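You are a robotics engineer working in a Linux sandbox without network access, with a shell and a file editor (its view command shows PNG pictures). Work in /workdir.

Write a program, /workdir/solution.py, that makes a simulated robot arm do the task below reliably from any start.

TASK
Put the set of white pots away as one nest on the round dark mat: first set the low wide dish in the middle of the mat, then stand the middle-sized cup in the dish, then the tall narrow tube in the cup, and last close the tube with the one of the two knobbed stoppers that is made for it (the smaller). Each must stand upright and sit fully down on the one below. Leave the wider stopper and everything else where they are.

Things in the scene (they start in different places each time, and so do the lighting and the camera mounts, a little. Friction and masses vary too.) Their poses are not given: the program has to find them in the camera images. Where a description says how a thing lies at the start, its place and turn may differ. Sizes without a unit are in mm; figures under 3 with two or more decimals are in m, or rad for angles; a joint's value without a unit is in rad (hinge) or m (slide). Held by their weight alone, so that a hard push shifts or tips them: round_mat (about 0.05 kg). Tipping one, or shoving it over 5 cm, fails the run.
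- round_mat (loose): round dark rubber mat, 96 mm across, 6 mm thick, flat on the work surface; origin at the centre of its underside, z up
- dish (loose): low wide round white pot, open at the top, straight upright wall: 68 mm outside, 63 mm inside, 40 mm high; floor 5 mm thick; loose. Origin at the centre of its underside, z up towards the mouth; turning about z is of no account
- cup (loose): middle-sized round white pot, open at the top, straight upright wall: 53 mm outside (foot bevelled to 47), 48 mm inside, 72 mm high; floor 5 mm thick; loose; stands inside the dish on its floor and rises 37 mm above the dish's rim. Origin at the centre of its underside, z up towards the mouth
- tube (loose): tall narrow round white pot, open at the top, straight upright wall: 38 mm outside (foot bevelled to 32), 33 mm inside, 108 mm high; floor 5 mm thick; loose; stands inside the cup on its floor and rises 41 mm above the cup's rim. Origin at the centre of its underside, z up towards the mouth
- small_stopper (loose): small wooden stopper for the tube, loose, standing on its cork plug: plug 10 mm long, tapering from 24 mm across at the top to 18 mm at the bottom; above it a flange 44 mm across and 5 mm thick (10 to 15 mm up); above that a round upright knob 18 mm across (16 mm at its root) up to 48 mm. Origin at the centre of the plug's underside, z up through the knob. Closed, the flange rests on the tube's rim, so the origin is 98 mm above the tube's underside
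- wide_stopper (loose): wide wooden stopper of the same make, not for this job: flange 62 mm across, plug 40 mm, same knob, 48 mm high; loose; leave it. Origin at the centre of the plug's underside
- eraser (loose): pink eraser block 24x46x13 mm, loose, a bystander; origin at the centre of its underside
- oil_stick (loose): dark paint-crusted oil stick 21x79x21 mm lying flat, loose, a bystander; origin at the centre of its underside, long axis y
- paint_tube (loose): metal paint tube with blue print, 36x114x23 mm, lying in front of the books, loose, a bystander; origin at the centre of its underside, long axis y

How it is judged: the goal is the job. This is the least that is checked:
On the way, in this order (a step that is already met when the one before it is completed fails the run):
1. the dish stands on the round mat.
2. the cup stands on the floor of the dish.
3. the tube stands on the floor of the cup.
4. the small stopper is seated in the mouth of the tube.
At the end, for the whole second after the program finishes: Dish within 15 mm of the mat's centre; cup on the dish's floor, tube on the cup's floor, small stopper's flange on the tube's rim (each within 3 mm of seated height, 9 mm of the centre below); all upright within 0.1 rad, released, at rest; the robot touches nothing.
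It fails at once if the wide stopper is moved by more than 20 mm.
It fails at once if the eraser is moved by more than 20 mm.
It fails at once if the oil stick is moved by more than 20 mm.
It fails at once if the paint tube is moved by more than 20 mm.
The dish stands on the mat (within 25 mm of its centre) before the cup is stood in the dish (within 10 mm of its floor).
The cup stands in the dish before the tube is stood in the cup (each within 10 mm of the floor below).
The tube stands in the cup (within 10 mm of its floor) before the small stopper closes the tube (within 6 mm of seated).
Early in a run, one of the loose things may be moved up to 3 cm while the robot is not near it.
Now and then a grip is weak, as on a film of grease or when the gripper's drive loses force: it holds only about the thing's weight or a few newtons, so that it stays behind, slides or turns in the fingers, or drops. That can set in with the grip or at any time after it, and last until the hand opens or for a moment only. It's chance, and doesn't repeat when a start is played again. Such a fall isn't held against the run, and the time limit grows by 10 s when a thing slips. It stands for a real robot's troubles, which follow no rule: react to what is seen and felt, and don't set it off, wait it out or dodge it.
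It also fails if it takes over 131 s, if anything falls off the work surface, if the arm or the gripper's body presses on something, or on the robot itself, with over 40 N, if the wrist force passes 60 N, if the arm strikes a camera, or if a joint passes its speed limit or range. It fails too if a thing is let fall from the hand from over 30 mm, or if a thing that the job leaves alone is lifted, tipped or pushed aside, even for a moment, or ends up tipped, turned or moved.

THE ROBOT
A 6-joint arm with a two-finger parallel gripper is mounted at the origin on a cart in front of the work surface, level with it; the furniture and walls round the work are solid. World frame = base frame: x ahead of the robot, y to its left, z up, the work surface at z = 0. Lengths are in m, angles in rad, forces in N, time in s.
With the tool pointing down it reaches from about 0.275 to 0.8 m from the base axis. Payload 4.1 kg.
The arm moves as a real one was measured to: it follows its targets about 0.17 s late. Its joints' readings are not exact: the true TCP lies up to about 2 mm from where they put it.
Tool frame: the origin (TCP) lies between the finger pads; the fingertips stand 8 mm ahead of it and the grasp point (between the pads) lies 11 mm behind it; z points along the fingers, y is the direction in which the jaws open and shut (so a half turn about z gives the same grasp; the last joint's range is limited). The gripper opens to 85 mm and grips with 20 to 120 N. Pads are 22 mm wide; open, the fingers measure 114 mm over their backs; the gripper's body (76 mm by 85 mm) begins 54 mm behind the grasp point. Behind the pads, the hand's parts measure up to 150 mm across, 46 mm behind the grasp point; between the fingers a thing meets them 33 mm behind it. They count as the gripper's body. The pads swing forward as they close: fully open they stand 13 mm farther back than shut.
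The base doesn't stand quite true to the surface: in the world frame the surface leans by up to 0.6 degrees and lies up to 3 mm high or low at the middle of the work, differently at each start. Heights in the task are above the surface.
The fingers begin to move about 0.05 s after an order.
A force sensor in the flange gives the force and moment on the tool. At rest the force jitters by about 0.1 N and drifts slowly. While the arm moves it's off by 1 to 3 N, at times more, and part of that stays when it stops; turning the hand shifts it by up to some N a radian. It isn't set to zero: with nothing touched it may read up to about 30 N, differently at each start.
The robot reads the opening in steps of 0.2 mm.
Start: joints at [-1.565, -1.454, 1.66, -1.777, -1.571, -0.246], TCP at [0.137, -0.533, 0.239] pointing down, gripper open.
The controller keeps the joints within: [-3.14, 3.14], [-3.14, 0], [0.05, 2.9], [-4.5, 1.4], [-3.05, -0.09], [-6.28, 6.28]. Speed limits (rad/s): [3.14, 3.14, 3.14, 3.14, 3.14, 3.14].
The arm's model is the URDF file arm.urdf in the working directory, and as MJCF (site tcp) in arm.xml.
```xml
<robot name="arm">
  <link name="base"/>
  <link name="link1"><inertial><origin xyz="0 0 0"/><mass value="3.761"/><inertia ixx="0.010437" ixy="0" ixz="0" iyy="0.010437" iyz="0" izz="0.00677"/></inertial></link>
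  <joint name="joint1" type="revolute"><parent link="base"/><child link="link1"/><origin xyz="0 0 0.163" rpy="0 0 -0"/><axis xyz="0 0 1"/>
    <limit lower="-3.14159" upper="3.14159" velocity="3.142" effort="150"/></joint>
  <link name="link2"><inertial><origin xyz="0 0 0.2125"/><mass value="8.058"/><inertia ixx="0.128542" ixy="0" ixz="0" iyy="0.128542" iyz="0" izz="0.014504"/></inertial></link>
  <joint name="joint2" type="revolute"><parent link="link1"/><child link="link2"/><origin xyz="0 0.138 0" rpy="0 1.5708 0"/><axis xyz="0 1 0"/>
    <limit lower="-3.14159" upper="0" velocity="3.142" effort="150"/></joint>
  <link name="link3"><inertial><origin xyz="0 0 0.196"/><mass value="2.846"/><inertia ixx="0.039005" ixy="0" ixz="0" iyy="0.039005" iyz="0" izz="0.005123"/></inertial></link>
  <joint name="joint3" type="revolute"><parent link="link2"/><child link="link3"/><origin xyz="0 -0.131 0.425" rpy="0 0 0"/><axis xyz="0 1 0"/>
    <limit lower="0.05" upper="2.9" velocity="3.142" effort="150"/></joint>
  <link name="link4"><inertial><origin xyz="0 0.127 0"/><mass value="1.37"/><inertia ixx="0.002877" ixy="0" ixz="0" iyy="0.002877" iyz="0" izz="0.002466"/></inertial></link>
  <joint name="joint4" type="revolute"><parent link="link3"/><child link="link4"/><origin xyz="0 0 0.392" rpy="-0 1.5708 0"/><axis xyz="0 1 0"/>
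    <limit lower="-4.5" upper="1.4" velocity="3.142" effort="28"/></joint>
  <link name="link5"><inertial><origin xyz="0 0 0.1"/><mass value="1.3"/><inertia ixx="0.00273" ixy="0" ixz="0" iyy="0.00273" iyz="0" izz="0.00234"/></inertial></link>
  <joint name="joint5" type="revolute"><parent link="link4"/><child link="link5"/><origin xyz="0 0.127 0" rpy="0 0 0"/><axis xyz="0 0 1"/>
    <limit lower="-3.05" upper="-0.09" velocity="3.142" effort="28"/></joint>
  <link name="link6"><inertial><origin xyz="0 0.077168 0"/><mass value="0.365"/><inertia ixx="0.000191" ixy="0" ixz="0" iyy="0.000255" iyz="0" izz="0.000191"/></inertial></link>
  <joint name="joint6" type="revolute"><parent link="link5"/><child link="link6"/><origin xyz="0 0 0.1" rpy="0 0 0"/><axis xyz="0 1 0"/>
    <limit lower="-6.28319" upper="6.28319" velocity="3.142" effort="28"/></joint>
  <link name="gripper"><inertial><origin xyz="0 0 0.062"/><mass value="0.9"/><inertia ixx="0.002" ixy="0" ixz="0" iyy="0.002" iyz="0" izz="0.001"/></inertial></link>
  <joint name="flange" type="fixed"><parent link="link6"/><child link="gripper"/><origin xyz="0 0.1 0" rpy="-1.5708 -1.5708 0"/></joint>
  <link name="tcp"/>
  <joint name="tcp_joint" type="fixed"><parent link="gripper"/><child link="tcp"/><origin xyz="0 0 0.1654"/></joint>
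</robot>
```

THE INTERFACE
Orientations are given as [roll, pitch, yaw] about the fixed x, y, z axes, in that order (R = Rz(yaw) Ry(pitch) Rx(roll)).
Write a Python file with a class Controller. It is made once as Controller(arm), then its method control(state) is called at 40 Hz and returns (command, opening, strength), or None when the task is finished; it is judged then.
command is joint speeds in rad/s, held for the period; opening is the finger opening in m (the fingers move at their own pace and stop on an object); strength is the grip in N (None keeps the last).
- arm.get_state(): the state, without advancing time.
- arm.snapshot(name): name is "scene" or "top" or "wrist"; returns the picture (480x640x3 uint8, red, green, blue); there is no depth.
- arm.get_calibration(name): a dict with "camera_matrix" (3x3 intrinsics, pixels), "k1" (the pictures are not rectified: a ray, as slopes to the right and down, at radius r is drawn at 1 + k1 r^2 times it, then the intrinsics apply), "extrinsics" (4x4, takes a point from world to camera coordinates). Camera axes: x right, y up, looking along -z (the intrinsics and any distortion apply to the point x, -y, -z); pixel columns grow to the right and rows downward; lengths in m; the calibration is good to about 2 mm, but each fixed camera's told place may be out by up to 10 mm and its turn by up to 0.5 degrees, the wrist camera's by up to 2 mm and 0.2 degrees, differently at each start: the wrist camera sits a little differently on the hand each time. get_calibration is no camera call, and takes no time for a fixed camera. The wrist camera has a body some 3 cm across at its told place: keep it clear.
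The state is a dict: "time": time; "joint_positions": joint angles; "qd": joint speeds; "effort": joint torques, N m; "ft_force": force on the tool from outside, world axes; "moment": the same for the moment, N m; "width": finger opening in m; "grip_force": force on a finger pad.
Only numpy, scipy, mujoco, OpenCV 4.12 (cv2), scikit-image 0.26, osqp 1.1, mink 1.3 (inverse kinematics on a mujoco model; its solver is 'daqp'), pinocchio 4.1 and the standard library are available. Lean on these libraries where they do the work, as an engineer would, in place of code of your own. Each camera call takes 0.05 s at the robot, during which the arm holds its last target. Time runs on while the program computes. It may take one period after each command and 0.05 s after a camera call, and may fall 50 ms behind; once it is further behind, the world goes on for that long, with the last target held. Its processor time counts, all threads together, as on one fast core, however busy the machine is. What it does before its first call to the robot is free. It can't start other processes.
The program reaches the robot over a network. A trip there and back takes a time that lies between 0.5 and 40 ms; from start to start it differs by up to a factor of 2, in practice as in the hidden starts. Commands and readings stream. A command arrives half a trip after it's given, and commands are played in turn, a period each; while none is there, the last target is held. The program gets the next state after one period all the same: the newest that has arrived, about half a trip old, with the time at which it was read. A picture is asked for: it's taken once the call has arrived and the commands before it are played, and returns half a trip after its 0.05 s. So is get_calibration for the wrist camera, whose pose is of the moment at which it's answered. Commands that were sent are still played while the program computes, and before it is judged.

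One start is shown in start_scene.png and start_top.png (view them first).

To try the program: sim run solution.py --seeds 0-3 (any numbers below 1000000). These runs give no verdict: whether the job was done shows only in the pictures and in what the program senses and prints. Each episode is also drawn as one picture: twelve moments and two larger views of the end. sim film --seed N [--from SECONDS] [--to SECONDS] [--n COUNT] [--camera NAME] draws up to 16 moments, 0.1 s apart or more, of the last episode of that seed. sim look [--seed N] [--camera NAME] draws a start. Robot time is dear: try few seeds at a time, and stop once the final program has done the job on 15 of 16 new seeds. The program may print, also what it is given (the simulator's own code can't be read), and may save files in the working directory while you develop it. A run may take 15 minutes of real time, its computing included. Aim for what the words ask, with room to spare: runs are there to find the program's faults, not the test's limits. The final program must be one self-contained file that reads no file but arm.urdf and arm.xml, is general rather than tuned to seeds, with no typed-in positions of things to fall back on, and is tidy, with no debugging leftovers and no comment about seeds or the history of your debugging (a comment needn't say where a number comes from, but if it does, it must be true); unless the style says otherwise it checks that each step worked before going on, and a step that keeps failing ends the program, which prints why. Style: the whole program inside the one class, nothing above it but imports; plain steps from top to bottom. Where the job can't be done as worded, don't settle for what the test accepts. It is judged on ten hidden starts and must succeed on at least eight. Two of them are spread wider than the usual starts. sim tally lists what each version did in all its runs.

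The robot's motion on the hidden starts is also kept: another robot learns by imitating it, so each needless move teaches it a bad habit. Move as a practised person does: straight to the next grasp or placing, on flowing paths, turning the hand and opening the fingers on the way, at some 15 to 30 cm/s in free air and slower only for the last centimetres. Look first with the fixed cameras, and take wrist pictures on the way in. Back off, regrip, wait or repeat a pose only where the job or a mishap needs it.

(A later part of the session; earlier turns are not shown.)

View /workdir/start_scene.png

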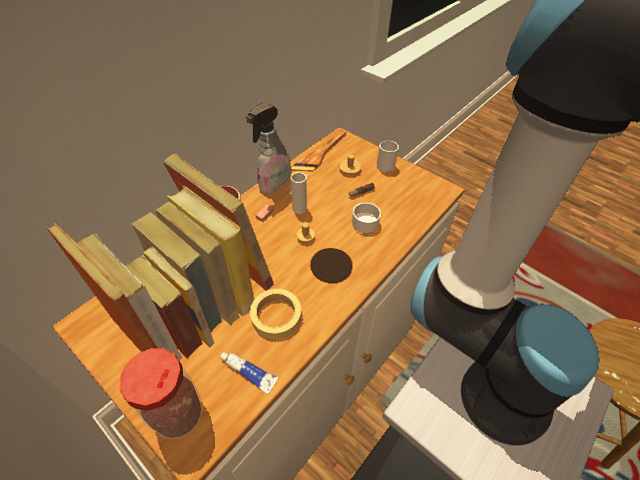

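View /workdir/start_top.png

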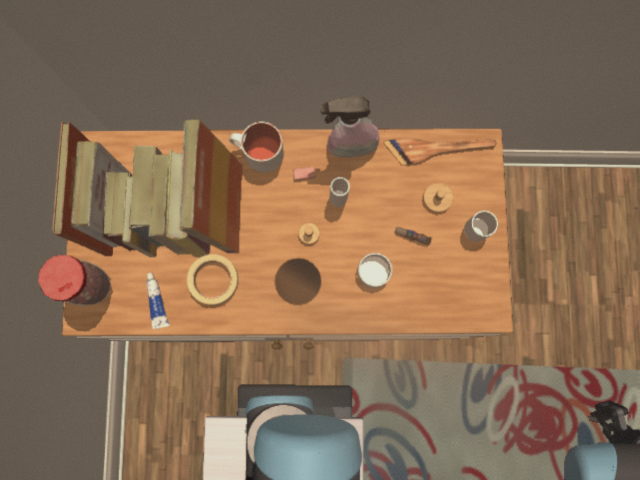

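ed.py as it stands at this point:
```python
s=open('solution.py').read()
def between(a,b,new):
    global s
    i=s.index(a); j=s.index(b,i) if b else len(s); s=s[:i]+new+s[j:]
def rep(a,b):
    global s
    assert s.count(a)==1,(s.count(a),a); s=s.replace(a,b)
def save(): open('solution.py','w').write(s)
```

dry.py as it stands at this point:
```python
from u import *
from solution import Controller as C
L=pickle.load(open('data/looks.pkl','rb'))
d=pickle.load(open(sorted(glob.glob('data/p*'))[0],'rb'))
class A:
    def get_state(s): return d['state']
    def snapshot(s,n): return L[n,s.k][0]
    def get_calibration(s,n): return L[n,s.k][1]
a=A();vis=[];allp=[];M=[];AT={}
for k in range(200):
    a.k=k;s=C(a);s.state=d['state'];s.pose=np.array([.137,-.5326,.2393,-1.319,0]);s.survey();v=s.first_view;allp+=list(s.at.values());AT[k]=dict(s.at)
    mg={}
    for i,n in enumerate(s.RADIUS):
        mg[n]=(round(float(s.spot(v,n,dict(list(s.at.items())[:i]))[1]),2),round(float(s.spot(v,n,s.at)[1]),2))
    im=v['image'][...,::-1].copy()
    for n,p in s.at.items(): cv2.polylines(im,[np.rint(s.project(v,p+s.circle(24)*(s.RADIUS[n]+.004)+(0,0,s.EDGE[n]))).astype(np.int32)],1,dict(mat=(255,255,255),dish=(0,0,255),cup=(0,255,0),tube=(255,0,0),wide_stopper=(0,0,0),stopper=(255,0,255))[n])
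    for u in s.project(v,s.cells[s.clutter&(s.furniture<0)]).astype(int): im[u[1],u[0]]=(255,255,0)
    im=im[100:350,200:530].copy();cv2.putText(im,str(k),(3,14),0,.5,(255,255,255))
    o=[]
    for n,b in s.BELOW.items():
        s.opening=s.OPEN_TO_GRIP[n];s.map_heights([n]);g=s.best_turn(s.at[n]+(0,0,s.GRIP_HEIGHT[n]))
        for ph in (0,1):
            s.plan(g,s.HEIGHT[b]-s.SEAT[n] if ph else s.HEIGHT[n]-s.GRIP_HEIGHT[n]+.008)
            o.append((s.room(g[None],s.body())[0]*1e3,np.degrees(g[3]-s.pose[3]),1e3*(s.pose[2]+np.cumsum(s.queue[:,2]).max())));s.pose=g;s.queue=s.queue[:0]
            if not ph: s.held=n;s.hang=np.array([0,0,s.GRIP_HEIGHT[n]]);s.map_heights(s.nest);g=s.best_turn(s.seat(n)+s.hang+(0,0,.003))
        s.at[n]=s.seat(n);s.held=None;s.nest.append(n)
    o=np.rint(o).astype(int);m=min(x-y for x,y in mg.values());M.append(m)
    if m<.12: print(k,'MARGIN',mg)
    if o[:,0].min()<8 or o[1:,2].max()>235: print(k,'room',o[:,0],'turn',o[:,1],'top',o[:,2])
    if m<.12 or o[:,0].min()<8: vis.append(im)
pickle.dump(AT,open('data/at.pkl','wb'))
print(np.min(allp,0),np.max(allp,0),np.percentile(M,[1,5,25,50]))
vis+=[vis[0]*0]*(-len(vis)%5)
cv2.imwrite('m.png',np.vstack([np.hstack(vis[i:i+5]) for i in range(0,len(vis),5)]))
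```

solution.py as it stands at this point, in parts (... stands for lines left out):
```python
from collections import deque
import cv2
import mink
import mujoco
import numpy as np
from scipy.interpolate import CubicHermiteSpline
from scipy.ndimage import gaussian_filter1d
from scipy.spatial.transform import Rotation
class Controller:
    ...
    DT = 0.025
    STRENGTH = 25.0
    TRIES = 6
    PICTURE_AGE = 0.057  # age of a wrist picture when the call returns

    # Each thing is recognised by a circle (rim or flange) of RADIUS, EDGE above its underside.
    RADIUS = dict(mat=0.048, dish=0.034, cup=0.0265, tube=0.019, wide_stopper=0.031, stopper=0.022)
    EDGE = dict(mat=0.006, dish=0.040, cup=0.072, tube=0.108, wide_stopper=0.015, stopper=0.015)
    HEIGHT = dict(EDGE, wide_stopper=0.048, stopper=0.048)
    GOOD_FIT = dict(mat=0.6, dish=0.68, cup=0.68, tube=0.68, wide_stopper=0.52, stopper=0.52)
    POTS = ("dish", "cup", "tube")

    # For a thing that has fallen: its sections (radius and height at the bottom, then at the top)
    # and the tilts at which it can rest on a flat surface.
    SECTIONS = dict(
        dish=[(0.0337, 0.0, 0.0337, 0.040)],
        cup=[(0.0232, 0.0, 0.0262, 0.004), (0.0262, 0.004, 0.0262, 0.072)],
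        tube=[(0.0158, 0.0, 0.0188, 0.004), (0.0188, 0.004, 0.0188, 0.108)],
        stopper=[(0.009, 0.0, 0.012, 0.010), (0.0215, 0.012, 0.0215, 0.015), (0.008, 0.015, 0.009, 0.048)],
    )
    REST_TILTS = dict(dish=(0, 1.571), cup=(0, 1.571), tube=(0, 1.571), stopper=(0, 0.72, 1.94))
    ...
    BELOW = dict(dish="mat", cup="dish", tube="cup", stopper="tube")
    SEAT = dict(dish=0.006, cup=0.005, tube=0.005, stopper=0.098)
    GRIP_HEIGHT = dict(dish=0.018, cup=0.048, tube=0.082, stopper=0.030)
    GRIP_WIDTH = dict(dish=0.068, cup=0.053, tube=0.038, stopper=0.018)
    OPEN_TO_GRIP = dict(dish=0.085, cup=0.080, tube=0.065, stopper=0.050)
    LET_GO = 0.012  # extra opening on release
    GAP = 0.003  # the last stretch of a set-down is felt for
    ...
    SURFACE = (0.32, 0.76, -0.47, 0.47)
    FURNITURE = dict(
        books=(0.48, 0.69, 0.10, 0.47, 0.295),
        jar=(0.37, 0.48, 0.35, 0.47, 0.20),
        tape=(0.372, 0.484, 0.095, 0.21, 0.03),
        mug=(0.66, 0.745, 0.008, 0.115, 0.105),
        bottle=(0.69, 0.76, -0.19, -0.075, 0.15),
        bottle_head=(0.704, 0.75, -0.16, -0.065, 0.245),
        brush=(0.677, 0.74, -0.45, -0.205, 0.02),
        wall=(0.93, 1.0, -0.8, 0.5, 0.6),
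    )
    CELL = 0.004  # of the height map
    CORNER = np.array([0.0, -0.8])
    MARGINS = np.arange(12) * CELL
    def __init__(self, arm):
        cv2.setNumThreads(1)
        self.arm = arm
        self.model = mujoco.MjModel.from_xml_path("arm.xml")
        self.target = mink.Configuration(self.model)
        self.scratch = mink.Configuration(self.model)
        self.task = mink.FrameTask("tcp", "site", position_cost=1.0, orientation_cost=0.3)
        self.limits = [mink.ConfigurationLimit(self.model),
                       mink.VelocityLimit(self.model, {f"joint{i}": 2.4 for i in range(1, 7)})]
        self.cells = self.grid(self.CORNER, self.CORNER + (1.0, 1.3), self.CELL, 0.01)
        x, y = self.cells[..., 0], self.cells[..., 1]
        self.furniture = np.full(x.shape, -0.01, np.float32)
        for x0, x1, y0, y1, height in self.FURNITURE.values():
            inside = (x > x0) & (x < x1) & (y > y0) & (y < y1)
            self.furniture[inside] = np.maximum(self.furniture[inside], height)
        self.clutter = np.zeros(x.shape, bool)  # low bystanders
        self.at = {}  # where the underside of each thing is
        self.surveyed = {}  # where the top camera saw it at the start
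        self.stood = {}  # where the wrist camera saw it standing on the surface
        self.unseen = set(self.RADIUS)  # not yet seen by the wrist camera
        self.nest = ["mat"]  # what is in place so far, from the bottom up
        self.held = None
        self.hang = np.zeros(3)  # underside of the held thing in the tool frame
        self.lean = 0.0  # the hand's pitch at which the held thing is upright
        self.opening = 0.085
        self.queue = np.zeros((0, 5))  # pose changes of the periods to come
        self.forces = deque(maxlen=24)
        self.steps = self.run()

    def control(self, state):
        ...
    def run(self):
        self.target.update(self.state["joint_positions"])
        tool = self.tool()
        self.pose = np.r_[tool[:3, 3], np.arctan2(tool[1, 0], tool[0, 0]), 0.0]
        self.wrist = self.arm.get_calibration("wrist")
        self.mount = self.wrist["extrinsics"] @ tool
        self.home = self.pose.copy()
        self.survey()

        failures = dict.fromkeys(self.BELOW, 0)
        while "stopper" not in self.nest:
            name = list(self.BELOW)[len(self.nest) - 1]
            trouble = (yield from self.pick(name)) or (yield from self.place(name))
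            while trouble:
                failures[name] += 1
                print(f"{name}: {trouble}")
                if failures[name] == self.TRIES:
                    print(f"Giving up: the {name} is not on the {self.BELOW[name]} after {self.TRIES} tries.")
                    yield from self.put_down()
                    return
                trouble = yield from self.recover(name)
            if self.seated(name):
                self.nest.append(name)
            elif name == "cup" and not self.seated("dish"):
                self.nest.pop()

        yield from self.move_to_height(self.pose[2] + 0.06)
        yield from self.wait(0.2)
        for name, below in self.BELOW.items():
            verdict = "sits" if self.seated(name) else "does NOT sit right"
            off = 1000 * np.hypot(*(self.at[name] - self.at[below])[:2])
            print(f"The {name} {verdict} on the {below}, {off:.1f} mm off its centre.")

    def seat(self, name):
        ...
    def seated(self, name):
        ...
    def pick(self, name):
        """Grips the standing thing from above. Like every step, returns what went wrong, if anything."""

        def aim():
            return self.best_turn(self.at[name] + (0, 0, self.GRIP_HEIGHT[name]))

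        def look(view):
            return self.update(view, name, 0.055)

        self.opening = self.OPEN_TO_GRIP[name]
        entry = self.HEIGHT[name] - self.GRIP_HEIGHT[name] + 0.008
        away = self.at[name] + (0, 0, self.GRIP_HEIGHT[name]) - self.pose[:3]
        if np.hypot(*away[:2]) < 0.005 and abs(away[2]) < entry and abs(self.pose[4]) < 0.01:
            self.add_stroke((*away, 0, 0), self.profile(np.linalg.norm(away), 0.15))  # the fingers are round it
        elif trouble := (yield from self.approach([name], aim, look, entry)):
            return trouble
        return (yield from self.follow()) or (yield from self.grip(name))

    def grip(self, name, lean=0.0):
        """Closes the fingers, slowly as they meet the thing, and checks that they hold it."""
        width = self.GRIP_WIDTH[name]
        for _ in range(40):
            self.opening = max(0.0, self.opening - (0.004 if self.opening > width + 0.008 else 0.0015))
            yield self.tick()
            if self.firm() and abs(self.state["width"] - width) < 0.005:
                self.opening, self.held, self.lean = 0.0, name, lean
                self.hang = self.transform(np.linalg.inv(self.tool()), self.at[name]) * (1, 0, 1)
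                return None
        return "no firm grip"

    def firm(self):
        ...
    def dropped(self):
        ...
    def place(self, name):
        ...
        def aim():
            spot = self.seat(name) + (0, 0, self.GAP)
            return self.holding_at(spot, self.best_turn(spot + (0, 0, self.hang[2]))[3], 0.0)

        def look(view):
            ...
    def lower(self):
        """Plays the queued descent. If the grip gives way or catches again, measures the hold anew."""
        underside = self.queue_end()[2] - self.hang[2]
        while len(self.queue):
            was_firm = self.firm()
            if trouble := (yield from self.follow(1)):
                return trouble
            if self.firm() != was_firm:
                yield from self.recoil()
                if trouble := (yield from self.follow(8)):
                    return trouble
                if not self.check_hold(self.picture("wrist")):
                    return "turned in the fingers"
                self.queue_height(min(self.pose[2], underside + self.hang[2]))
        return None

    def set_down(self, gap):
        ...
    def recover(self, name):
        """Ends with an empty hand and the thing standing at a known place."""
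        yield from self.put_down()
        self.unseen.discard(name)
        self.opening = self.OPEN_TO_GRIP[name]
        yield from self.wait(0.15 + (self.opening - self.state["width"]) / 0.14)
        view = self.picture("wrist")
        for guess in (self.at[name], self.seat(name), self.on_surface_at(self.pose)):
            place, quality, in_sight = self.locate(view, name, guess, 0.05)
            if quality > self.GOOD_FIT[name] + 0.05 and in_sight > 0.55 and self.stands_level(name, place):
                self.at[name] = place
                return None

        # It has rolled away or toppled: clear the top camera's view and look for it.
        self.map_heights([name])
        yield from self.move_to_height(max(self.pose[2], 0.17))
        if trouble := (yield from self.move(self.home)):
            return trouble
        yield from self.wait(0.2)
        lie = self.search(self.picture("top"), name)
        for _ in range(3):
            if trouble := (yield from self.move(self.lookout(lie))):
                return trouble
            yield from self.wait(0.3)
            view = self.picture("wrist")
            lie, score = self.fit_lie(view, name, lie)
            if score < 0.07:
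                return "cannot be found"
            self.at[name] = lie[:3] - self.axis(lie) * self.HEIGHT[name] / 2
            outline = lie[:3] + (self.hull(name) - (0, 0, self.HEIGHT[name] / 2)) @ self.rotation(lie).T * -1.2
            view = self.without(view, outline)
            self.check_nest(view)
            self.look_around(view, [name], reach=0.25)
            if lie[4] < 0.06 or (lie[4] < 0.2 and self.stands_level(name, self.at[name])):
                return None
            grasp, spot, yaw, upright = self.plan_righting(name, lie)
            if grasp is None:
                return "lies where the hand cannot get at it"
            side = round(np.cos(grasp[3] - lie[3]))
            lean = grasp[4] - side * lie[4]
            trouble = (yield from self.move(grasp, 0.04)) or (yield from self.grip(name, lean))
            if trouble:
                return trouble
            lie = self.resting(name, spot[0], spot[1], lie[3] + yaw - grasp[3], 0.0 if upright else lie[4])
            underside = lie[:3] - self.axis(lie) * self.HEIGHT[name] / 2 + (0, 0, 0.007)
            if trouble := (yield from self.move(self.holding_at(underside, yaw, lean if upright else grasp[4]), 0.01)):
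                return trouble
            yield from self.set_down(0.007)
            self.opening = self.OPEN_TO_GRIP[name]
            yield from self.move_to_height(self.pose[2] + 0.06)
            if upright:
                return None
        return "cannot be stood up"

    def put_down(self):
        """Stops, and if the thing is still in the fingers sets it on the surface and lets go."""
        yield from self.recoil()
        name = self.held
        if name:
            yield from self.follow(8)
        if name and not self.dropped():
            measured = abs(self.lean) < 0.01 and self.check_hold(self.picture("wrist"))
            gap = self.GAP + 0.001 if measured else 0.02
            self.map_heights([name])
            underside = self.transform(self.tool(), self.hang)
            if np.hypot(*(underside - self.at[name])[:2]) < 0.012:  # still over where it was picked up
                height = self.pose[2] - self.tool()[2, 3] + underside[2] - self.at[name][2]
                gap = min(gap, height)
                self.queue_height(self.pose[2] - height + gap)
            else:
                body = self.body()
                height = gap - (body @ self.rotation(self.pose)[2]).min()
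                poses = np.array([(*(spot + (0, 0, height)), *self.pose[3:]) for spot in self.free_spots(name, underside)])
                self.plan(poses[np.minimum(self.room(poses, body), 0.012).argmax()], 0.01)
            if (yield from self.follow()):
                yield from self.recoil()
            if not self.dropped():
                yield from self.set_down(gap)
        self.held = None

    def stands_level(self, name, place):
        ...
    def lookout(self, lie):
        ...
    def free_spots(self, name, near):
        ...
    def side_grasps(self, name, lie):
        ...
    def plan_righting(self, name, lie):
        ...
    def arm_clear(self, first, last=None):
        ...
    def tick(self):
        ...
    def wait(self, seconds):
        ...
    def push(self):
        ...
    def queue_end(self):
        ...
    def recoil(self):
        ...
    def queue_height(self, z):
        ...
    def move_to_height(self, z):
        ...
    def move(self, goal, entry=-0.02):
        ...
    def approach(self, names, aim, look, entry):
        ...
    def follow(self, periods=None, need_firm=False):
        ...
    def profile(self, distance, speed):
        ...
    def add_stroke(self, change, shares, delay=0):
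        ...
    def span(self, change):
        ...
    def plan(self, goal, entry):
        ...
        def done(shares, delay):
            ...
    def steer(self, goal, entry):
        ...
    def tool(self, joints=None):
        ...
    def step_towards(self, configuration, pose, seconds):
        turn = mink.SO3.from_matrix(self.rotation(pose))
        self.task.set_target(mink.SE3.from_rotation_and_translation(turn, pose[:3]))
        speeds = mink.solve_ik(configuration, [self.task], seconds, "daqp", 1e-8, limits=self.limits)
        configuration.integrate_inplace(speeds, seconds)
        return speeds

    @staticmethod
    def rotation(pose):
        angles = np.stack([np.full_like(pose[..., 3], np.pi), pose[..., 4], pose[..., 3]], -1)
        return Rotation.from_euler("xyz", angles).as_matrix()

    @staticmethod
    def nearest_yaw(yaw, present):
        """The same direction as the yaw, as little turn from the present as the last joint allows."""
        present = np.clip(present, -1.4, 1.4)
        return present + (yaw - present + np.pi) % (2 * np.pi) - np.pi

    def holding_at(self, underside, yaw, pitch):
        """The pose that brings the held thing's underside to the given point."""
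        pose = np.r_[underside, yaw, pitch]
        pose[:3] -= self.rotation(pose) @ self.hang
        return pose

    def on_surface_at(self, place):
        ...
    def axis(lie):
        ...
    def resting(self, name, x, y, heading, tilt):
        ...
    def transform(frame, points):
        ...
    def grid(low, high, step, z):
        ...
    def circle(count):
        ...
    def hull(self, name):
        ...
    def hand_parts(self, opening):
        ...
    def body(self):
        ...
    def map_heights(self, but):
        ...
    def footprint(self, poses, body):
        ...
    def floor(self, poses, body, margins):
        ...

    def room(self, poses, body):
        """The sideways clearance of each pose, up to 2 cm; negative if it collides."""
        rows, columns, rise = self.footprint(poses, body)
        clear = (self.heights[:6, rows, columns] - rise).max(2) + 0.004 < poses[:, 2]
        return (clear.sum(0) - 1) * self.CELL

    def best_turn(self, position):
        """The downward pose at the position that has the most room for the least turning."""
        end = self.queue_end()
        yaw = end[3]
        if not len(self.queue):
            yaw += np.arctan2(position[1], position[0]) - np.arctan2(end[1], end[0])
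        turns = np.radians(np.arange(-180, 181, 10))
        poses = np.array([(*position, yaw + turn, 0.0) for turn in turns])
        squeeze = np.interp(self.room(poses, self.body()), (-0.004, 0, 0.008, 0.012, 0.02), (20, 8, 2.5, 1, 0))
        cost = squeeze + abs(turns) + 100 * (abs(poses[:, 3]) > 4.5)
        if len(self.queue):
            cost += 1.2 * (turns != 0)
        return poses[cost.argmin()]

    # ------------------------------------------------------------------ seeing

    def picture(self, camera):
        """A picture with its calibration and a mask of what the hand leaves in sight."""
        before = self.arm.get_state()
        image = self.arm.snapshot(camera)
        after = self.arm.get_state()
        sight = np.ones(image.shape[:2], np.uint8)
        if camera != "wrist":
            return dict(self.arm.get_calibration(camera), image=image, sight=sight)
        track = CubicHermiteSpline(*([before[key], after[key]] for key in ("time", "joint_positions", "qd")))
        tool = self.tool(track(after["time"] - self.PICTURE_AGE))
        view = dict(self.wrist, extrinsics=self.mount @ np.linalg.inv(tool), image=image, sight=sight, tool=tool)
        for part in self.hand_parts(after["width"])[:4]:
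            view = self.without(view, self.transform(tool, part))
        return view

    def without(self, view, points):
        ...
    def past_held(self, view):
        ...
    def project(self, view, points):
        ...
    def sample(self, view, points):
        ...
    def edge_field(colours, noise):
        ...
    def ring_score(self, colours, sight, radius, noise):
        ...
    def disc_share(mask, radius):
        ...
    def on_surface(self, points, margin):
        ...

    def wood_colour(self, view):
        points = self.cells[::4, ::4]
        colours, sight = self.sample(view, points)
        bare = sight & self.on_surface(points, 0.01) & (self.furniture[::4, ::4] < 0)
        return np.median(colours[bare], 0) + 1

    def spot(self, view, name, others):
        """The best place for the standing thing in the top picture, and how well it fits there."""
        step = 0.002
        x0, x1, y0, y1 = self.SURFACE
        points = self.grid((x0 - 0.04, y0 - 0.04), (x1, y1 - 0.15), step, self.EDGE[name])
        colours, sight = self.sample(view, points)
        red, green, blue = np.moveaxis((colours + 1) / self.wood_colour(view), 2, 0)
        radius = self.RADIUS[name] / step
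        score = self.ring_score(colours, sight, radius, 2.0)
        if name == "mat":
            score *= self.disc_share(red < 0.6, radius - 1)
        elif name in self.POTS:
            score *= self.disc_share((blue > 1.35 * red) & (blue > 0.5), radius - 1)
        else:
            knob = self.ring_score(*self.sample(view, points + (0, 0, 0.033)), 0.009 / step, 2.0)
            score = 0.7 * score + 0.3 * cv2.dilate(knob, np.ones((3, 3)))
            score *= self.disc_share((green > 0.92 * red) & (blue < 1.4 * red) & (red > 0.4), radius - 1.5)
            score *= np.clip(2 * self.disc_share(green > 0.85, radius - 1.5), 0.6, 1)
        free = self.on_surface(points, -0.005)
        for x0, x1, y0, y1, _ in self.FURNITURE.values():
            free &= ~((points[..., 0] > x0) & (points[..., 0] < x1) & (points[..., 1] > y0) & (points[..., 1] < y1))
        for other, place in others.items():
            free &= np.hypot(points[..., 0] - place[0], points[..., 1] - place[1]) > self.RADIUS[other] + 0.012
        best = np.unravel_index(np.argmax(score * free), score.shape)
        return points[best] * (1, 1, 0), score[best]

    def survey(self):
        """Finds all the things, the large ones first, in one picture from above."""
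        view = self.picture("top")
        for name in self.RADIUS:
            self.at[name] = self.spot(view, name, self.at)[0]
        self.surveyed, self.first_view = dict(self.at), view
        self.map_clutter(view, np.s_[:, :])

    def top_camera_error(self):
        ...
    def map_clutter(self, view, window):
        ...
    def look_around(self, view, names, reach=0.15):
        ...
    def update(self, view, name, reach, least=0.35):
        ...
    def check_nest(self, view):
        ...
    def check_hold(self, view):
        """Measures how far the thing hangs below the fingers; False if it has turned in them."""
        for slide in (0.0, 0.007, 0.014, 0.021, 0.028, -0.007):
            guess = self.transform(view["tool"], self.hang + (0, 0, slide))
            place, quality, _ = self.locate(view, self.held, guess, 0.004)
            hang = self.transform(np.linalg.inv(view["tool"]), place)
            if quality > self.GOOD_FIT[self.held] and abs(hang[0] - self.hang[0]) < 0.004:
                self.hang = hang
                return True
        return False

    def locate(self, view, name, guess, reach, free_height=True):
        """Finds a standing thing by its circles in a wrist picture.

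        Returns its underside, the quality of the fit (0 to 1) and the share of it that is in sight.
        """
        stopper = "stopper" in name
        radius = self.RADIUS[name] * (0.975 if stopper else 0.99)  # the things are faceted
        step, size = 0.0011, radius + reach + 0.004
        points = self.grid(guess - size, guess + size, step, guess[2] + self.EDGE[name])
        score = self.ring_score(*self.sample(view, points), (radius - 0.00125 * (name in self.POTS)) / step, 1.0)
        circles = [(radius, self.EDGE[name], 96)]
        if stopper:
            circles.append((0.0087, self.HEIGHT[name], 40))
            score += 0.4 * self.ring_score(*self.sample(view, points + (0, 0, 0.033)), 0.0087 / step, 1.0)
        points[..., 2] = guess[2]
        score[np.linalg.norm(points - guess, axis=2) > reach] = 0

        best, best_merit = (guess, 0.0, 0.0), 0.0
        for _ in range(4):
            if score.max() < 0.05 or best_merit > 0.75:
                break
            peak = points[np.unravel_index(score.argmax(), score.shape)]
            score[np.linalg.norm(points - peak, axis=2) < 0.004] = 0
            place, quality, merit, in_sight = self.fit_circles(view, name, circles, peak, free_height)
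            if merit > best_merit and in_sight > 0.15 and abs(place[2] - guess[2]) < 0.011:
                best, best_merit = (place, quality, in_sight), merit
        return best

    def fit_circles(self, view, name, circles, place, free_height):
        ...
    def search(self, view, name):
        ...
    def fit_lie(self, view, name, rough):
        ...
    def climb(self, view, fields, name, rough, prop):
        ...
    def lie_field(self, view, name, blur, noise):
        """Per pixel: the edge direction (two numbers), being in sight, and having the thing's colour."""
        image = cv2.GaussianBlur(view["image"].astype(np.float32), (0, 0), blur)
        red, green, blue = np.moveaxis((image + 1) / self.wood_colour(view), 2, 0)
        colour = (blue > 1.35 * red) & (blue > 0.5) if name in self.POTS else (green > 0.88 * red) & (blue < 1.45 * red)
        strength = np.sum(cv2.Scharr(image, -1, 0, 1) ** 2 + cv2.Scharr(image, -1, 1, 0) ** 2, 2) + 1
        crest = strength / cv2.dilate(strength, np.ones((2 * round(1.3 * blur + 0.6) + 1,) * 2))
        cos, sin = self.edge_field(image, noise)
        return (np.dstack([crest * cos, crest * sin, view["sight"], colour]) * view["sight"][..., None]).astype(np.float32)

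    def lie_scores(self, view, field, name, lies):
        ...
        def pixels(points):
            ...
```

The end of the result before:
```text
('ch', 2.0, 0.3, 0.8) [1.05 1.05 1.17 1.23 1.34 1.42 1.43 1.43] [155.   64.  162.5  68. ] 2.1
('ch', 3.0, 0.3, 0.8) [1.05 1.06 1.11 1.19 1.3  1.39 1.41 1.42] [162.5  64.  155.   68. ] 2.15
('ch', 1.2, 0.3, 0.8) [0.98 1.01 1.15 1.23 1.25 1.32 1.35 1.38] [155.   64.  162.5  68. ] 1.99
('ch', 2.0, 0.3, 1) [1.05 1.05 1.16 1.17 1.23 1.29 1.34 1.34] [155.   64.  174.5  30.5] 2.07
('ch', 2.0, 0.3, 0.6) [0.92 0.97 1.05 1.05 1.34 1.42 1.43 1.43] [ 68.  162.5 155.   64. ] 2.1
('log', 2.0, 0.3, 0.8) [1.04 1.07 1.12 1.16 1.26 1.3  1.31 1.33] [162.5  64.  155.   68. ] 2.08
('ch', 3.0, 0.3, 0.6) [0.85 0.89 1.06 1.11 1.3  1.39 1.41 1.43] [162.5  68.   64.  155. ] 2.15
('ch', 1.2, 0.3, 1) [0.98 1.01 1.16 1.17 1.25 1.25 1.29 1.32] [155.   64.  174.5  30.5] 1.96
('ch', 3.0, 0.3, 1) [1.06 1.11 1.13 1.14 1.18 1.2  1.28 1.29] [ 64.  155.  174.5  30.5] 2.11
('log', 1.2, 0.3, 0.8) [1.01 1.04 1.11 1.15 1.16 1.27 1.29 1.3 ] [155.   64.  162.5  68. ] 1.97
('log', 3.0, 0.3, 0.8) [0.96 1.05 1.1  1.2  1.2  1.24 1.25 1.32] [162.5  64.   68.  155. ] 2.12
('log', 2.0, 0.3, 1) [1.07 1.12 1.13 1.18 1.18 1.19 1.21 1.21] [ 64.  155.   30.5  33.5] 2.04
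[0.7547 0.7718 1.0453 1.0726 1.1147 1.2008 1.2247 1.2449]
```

```bash
cd /workdir; grep -c "def tint" solution.py; python - <<'E'
from ed import *
between("        score = self.ring_score(colours, sight, radius, 2.0)\n","        for x0, x1, y0, y1, _ in self.FURNITURE",'''        if name == "mat":
            score = self.ring_score(colours, sight, radius, 2.0) * self.disc_share(red < 0.6, radius - 1)
        elif name in self.POTS:
            white = (blue > 1.35 * red) & (blue > 0.5)
            score = self.ring_score(colours, sight, radius, 2.0) * self.disc_share(white, radius - 1)
        else:
            knob_colours, _ = self.sample(view, points + (0, 0, self.HEIGHT[name] - self.EDGE[name]))
            knob = self.ring_score(self.tint(knob_colours), sight, self.KNOB_RADIUS / step, 2.0)
            flange = self.ring_score(self.tint(colours), sight, 0.98 * radius, 2.0)
            score = 0.7 * flange + 0.3 * cv2.dilate(knob, np.ones((3, 3)))
            score *= self.disc_share((green > 0.92 * red) & (blue < 1.6 * red) & (red > 0.35), radius - 1.5)
            score *= np.clip(2 * self.disc_share(green > 0.85, radius - 1.5), 0.8, 1)  # a pot's shadow is round too
        free = self.on_surface(points, 0.0)
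''')
rep('''        for other, place in others.items():
            free &= np.hypot(points[..., 0] - place[0], points[..., 1] - place[1]) > self.RADIUS[other] + 0.012
''','''        for other, place in taken:
            apart = np.linalg.norm(points[..., :2] - place[:2], axis=2)
            free &= apart > self.RADIUS[other] + self.RADIUS[name] - 0.008
''')
rep("def spot(self, view, name, others):","def spot(self, view, name, taken):")
rep("self.spot(view, name, self.at)[0]","self.spot(view, name, self.at.items())[0]")
rep("    def spot(",'''    @staticmethod
    def tint(colours):
        """Evens out light and shade and stresses hue, to tell one wood from another."""
        level = 120 * np.log(colours + 20)
        grey = level.mean(2, keepdims=True)
        return grey + 2.5 * cv2.GaussianBlur(level - grey, (0, 0), 0.6)

    def spot(''')
rep("    GOOD_FIT =","    KNOB_RADIUS = 0.0087\n    GOOD_FIT =")
rep("circles.append((0.0087,","circles.append((self.KNOB_RADIUS,")
rep('''            score += 0.4 * self.ring_score(*self.sample(view, points + (0, 0, 0.033)), 0.0087 / step, 1.0)
''','''            knob_points = points + (0, 0, self.HEIGHT[name] - self.EDGE[name])
            score += 0.4 * self.ring_score(*self.sample(view, knob_points), self.KNOB_RADIUS / step, 1.0)
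''')
rep("(blue < 1.45 * red)","(blue < 1.6 * red)")
rep('''        yield from self.put_down()
        self.unseen.discard(name)
''','''        yield from self.put_down()
        if name == "stopper" and name in self.unseen and len(self.mistaken) < 2:
            # Wood on wood is faint from above, so try the next best place.
            self.mistaken.append((name, self.surveyed[name]))
            place, score = self.spot(self.first_view, name, [*self.surveyed.items(), *self.mistaken])
            if score > 0.7 * self.spot(self.first_view, name, list(self.surveyed.items())[:-1])[1]:
                self.surveyed[name] = place
                self.at[name] = self.on_surface_at(place + self.top_camera_error())
                return None
        self.unseen.discard(name)
''')
rep("        self.nest = [","        self.mistaken = []  # what the top camera wrongly took for the stopper\n        self.nest = [")
between("    def best_turn(","    # ------------------------------------------------------------------ seeing",'''    def best_turn(self, position):
        """The pose at the position that has the most room for the least turning and climbing.

        An empty hand points straight down, unless it must lean away from something tall.
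        """
        end, body, under_way = self.queue_end(), self.body(), len(self.queue) > 0
        if under_way and self.room(np.r_[position, end[3:]][None], body)[0] > 0.01:
            return np.r_[position, end[3:]]
        swing = 0.0 if under_way else np.arctan2(position[1], position[0]) - np.arctan2(end[1], end[0])
        turns = np.radians(np.arange(-180, 181, 12))
        best, best_cost = None, np.inf
        for pitch, extra in [(self.lean, 0.0)] if self.held else [(0.0, 0.0), (0.22, 1.5), (-0.22, 1.5)]:
            if best_cost <= extra:
                break
            poses = np.array([(*position, end[3] + swing + turn, pitch) for turn in turns])
            crowding = self.crowding(poses, body)
            cost = np.array([12, 5, 2.5, 1.5, 0.7, 0.3]) @ (crowding > 0) + 0.03 * crowding.sum(0)
            cost += extra + abs(turns) + under_way * (turns != 0) + 100 * (abs(poses[:, 3]) > 4.5)
            shortlist = np.argsort(cost)[:8]
            ways = np.linspace(self.pose, poses[shortlist], 7)[1:-1].reshape(-1, 5)
            climb = self.floor(ways, body, 0.02).reshape(5, -1).max(0)
            cost = cost[shortlist] + 15 * np.maximum(climb - position[2] - 0.1, 0)
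            if cost.min() < best_cost:
                best, best_cost = poses[shortlist[cost.argmin()]], cost.min()
        return best

''')
between("    def room(","    def best_turn(",'''    def crowding(self, poses, body):
        """For each margin up to 2 cm and each pose, how many of the body's points are within it."""
        rows, columns, rise = self.footprint(poses, body)
        return np.sum(self.heights[:6, rows, columns] + 0.004 > rise + poses[:, 2:3], 2)

    def room(self, poses, body):
        """The sideways clearance of each pose, up to 2 cm; negative if it collides."""
        return (np.sum(self.crowding(poses, body) == 0, 0) - 1) * self.CELL

''')
rep("self.hang[2]))[3], 0.0)","self.hang[2]))[3], self.lean)")
rep("and abs(self.pose[4]) < 0.01:","and abs(self.pose[4]) < 0.25:")
rep('''        underside = self.queue_end()[2] - self.hang[2]
''','''        up = self.rotation(self.queue_end())[2]
        underside = self.queue_end()[2] + up @ self.hang
''')
rep("underside + self.hang[2]))","underside - up @ self.hang))")
rep("or (yield from self.grip(name))","or (yield from self.grip(name, self.pose[4]))")
rep("def grip(self, name, lean=0.0)","def grip(self, name, lean)")
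rep("measured = abs(self.lean) < 0.01","measured = abs(self.lean - self.pose[4]) < 0.01")
between('''        for slide in (0.0, 0.007''',"    def locate(",'''        expected = self.transform(view["tool"], self.hang)
        for slide in (0.0, 0.007, 0.014, 0.021, 0.028, -0.007):
            place, quality, _ = self.locate(view, self.held, expected - (0, 0, slide), 0.004)
            if quality > self.GOOD_FIT[self.held] and np.hypot(*(place - expected)[:2]) < 0.005:
                self.hang = self.transform(np.linalg.inv(view["tool"]), place)
                return True
        return False

''')
rep("bottle_head=(0.704, 0.75, -0.16, -0.065, 0.245)","bottle_head=(0.70, 0.76, -0.17, -0.065, 0.245)")
save()
d=open('dry.py').read()
d=d.replace("dict(list(s.at.items())[:i])","list(s.at.items())[:i]").replace("s.spot(v,n,s.at)","s.spot(v,n,s.at.items())").replace(".max())));s.pose",".max()),np.degrees(g[4])));s.pose").replace("s.held=n;s.hang=np.array([0,0,s.GRIP_HEIGHT[n]]);","s.held=n;s.lean=g[4];s.hang=-s.rotation(g)[2]*s.GRIP_HEIGHT[n];").replace("s.seat(n)+s.hang+(0,0,.003)","s.seat(n)+(0,0,.003+s.GRIP_HEIGHT[n])").replace("or o[1:,2].max()>235","or o[1:,2].max()>235 or o[:,3].any()").replace("'top',o[:,2]","'top',o[:,2],o[::2,3]")
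open('dry.py','w').write(d)
E
python dry.py; python -c "
import pickle,numpy as np
a,b=[pickle.load(open(f'data/{n}.pkl','rb')) for n in ('at','truth')];print([(k,n) for k in a for n in a[k] if np.hypot(*(a[k][n]-b[k][n])[:2])>.016])"
```

```text
0
3 room [20 20 20 20 20 20 20 20] turn [  69  -23   -9    9 -149   -7  -22   22] top [239  67 120 137 156 206 161 197] [ 0  0 13  0]
13 room [20 20 20 20 16 20  4 20] turn [ 52  22 -28  28 -46  10  57   3] top [239 156 160 186 160 207 160 196] [  0   0   0 -13]
14 room [20 20 20 20 20 20 20 20] turn [  55  -14 -128  -16   24  -24  -18   18] top [239  67 120 137 156 208 158 197] [ 0 13  0  0]
19 room [20 20 20 20 20 20 20 20] turn [ 57 -15   7  -7  -8   8  38 -38] top [239  97 120 137 156 206 264 267] [0 0 0 0]
22 room [20 20 20 20 20 20 20 20] turn [ 47  53 -15  15 -39  39  -3   3] top [239 120 120 137 156 208 160 195] [  0   0   0 -13]
24 room [20 20 20 20 20 20  8 20] turn [  13   23  -11   11  -21   21 -135    3] top [239 120 120 137 156 208 160 196] [ 0  0  0 13]
30 room [20 20 20 20 20 20 20 20] turn [ 53   3  11 -11 -16  16  22 -10] top [239  98 120 137 156 208 160 196] [  0   0   0 -13]
32 room [20 20  8 20  4 20 20 20] turn [ -2 -19 -31 -29  28 -28 -24  12] top [239  72 120 137 156 208 158 195] [ 0 13 13  0]
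40 room [20 20 20 20 20 20 12 20] turn [ 17 -25  12 -12 -98 -22  35 -35] top [239 120 120 137 156 208 159 197] [ 0  0  0 13]
44 room [20 20 12 20 20 20 20 20] turn [ 43  20  50 -14 -23  23 -32  32] top [239  96 120 137 156 208 158 197] [  0 -13   0   0]
45 room [20 20 16 20 20 20 20 20] turn [107 -25 -98 -34   0   0  -2   2] top [239  96 120 137 156 206 158 195] [ 0 13  0  0]
49 room [20 20 20 20 20 20 20 20] turn [ 43  30  27  -3 -29  29 -22  22] top [239 120 270 248 160 208 160 197] [0 0 0 0]
53 room [ 0 20 20 20 20 20 20 20] turn [ 84 -18 -14   2  19 -19 -10  10] top [239 154 120 137 156 208 158 195] [-13   0   0   0]
54 room [20 20 20 20 20 20 20 20] turn [ 53   9   6  -6 -75 -21 -69  -3] top [239  99 120 137 156 208 161 197] [ 0  0 13 13]
56 room [20 20 20 20 20 20 20 20] turn [ 29  71  -4  16 -40  40 -34  34] top [239  67 120 137 156 208 160 197] [-13   0   0   0]
61 room [20 20 20 20 20 20 20 20] turn [ 51  11  -6   6  16 -16 -77 -31] top [239 115 120 137 156 207 159 197] [ 0  0  0 13]
65 room [20 20 16 20 20 20 20 20] turn [ 29  23 -45 -27   5  -5  11 -11] top [239  72 136 186 156 207 158 197] [ 0 13  0  0]
68 MARGIN {'mat': (0.97, 0.09), 'dish': (0.94, 0.17), 'cup': (0.93, 0.41), 'tube': (0.91, 0.37), 'wide_stopper': (0.39, 0.3), 'stopper': (0.59, 0.39)}
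73 room [20 20 20 20 20 20 12 20] turn [ 53 -25 -24  24  10 -10 -33 -15] top [239  72 120 137 155 205 160 195] [ 0  0  0 13]
75 room [20 20 20 20 20 20 20 20] turn [  57   10 -159   -9   33  -21  -25   25] top [239  72 139 137 156 208 158 197] [ 0 13  0  0]
77 room [20 20 20 20 20 20 20 20] turn [ 48  23  -6   6 -40  40  25  -1] top [239 120 120 137 156 208 159 195] [  0   0   0 -13]
79 room [20 20 20 20 20 20 20 20] turn [-98 -15 -15  15 -12  12  13 -13] top [239  96 120 137 156 206 158 196] [13  0  0  0]
87 room [20 20 20 20 20 20 20 20] turn [  7 -37   2  -2  13 -13  25 -25] top [239 156 120 137 156 208 158 197] [13  0  0  0]
89 room [20 20 20 20 20 20 20 20] turn [  50   -9   23  -23 -152  -28   10  -10] top [239  96 120 137 156 208 161 195] [ 0  0 13  0]
90 room [20 20 20 20 20 20 16 20] turn [ 50 -10  33 -33   7  -7  58 -34] top [239  96 120 137 156 208 159 197] [  0   0   0 -13]
95 room [20 20 20 20 20 20 20 20] turn [ 79   6 177  -9 -20  20 -12  12] top [239  72 205 137 156 208 158 195] [ 0 13  0  0]
102 room [20 20 12 20 20 20 20 20] turn [  32   -1   50  -38 -135  -21   17  -17] top [239  67 281 285 156 208 161 197] [  0 -13  13   0]
107 room [20 20 20 20 20 20 20 20] turn [ 33  20   0   0 -23 -13  19 -19] top [239  67 120 137 156 208 161 196] [  0   0 -13   0]
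110 room [20 20 20 20 20 20 20 20] turn [ -5 -31  19 -19 -54 -18  -7   7] top [239 156 120 137 156 208 158 196] [13  0 13  0]
112 room [20 20 20 20 20 20 20 20] turn [ 56  19 -40  40 -11  -1 -11  11] top [239 151 120 137 247 257 158 196] [0 0 0 0]
114 room [20 20 20 20 20 20 20 20] turn [ 72 -32  23 -23  16 -16 -44 -40] top [239 120 120 137 156 208 159 197] [ 0  0  0 13]
120 room [20 20 20 20 20 20 20 20] turn [ 53 -34  26 -26  -8   8 -11 -37] top [239 120 120 137 155 205 159 197] [ 0  0  0 13]
123 room [20 20 20 20 20 20  0 20] turn [ 39 -33 -23  23 -10  10 -71 -13] top [239 156 135 186 155 205 160 197] [ 0  0  0 13]
125 room [20 20 20 20  8 20 20 20] turn [ 75 -11 -29  29 163  -7  -7   7] top [239  67 120 137 204 208 160 196] [ 0  0 13  0]
128 room [20 20 20 20 20 20 -4 20] turn [ 46   5 -21  21   1  -1 129 -21] top [239  72 120 184 155 205 281 247] [ 0  0  0 13]
129 room [20 20 20 20 20 20 20 20] turn [ 57 -26  17 -17   2  -2 -24 -36] top [239 120 120 137 156 206 159 197] [ 0  0  0 13]
134 room [20 20 20 20 20 20 20 20] turn [ 40 -32  -1 -23  10 -10  -8   8] top [239  96 136 186 156 205 155 194] [ 0 13  0  0]
135 room [20 20 20 20 20 20 20 20] turn [ -4 -33  13 -13 -19 -29  10 -10] top [239 120 120 137 238 241 158 197] [0 0 0 0]
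137 room [20 20 20 20 20 20 20 20] turn [ 50   5 -58 -14 -31  31 -40  40] top [239  72 120 137 156 208 158 197] [ 0 13  0  0]
146 room [20 20 20 20 20 20 20 20] turn [  35   15   10  -10 -149  -19   -7    7] top [239  96 120 137 209 208 160 195] [ 0  0 13  0]
147 room [20 20 20 20 16 20 20 20] turn [  46    3   14  -14 -149  -19  -16   -8] top [239  96 120 137 236 208 160 196] [ 0  0 13  0]
148 room [20 20 12 20 20 20 16 20] turn [ 52 -12  -2   2  -8   8  55 -19] top [239 117 120 137 156 208 159 197] [  0   0   0 -13]
154 room [20 20 12 20 20 20 20 20] turn [ 55   9  49 -13 -11  11  -4   4] top [239 156 120 137 156 206 158 196] [  0 -13   0   0]
155 room [20 20 20 20 16 20 20 20] turn [ 75 -53 -12  12  59 -23 -57   9] top [239  67 120 137 254 264 158 194] [0 0 0 0]
158 room [16 20 20 16  0 20 20 20] turn [  94   19  -65   53 -116   -4  -33   33] top [239  72 120 137 290 208 158 197] [-13   0  13   0]
159 room [20 20 20 20 20 20 12 20] turn [  34   29  -14   14  -25   25 -117  -15] top [239 120 120 137 156 208 160 197] [ 0  0  0 13]
162 MARGIN {'mat': (0.93, 0.04), 'dish': (0.93, 0.21), 'cup': (0.93, 0.43), 'tube': (0.88, 0.34), 'wide_stopper': (0.67, 0.29), 'stopper': (0.4, 0.34)}
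163 room [20 20 20 20 20 20 20 20] turn [ 28 -19 -17  17 -12 -12 -21  21] top [239  67 120 137 156 206 158 197] [-13   0  13   0]
169 room [20 20 20 20 20 20 20 20] turn [ 44   0 -48 -36  10 -10 -11  11] top [239 143 120 142 156 206 158 195] [ 0 13  0  0]
174 room [20 20  4 20 20 20 20 20] turn [ 67 -14 -70 -38  28 -28  41 -41] top [239  75 135 186 156 208 159 197] [ 0  0  0 13]
177 room [20 20 20 20 20 20 20 20] turn [ 70 -36  -2   2  11 -11  -3 -21] top [239 156 120 137 156 206 159 197] [  0   0   0 -13]
184 room [20 20 20 20 12 20 20 20] turn [ 58 -18  12 -12  56 -32 -10  10] top [239  99 120 137 156 208 160 195] [  0   0 -13   0]
186 room [20 20 20 20 16 20 20 20] turn [  53  -11   -4   -8   61  -37 -153  -27] top [239  67 120 137 156 208 159 197] [ 0  0  0 13]
191 room [16 20  0 20 20 20 20 20] turn [  71  -29 -138  -30   15  -15   19  -19] top [239 156 137 186 156 208 158 196] [ 0 13  0  0]
194 room [20 20 20 20 20 20 20 20] turn [ 37  13  -3   3  22 -22  62 -26] top [239  67 120 137 156 208 159 197] [  0   0   0 -13]
198 room [20 20 16 20 12 20 20 20] turn [  80    8   36    0 -106  -14  -23   23] top [239  72 120 137 266 208 158 197] [  0 -13   0   0]
[ 0.354 -0.434  0.   ] [0.666 0.054 0.   ] [0.1593 0.21   0.32   0.37  ]
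[]
```

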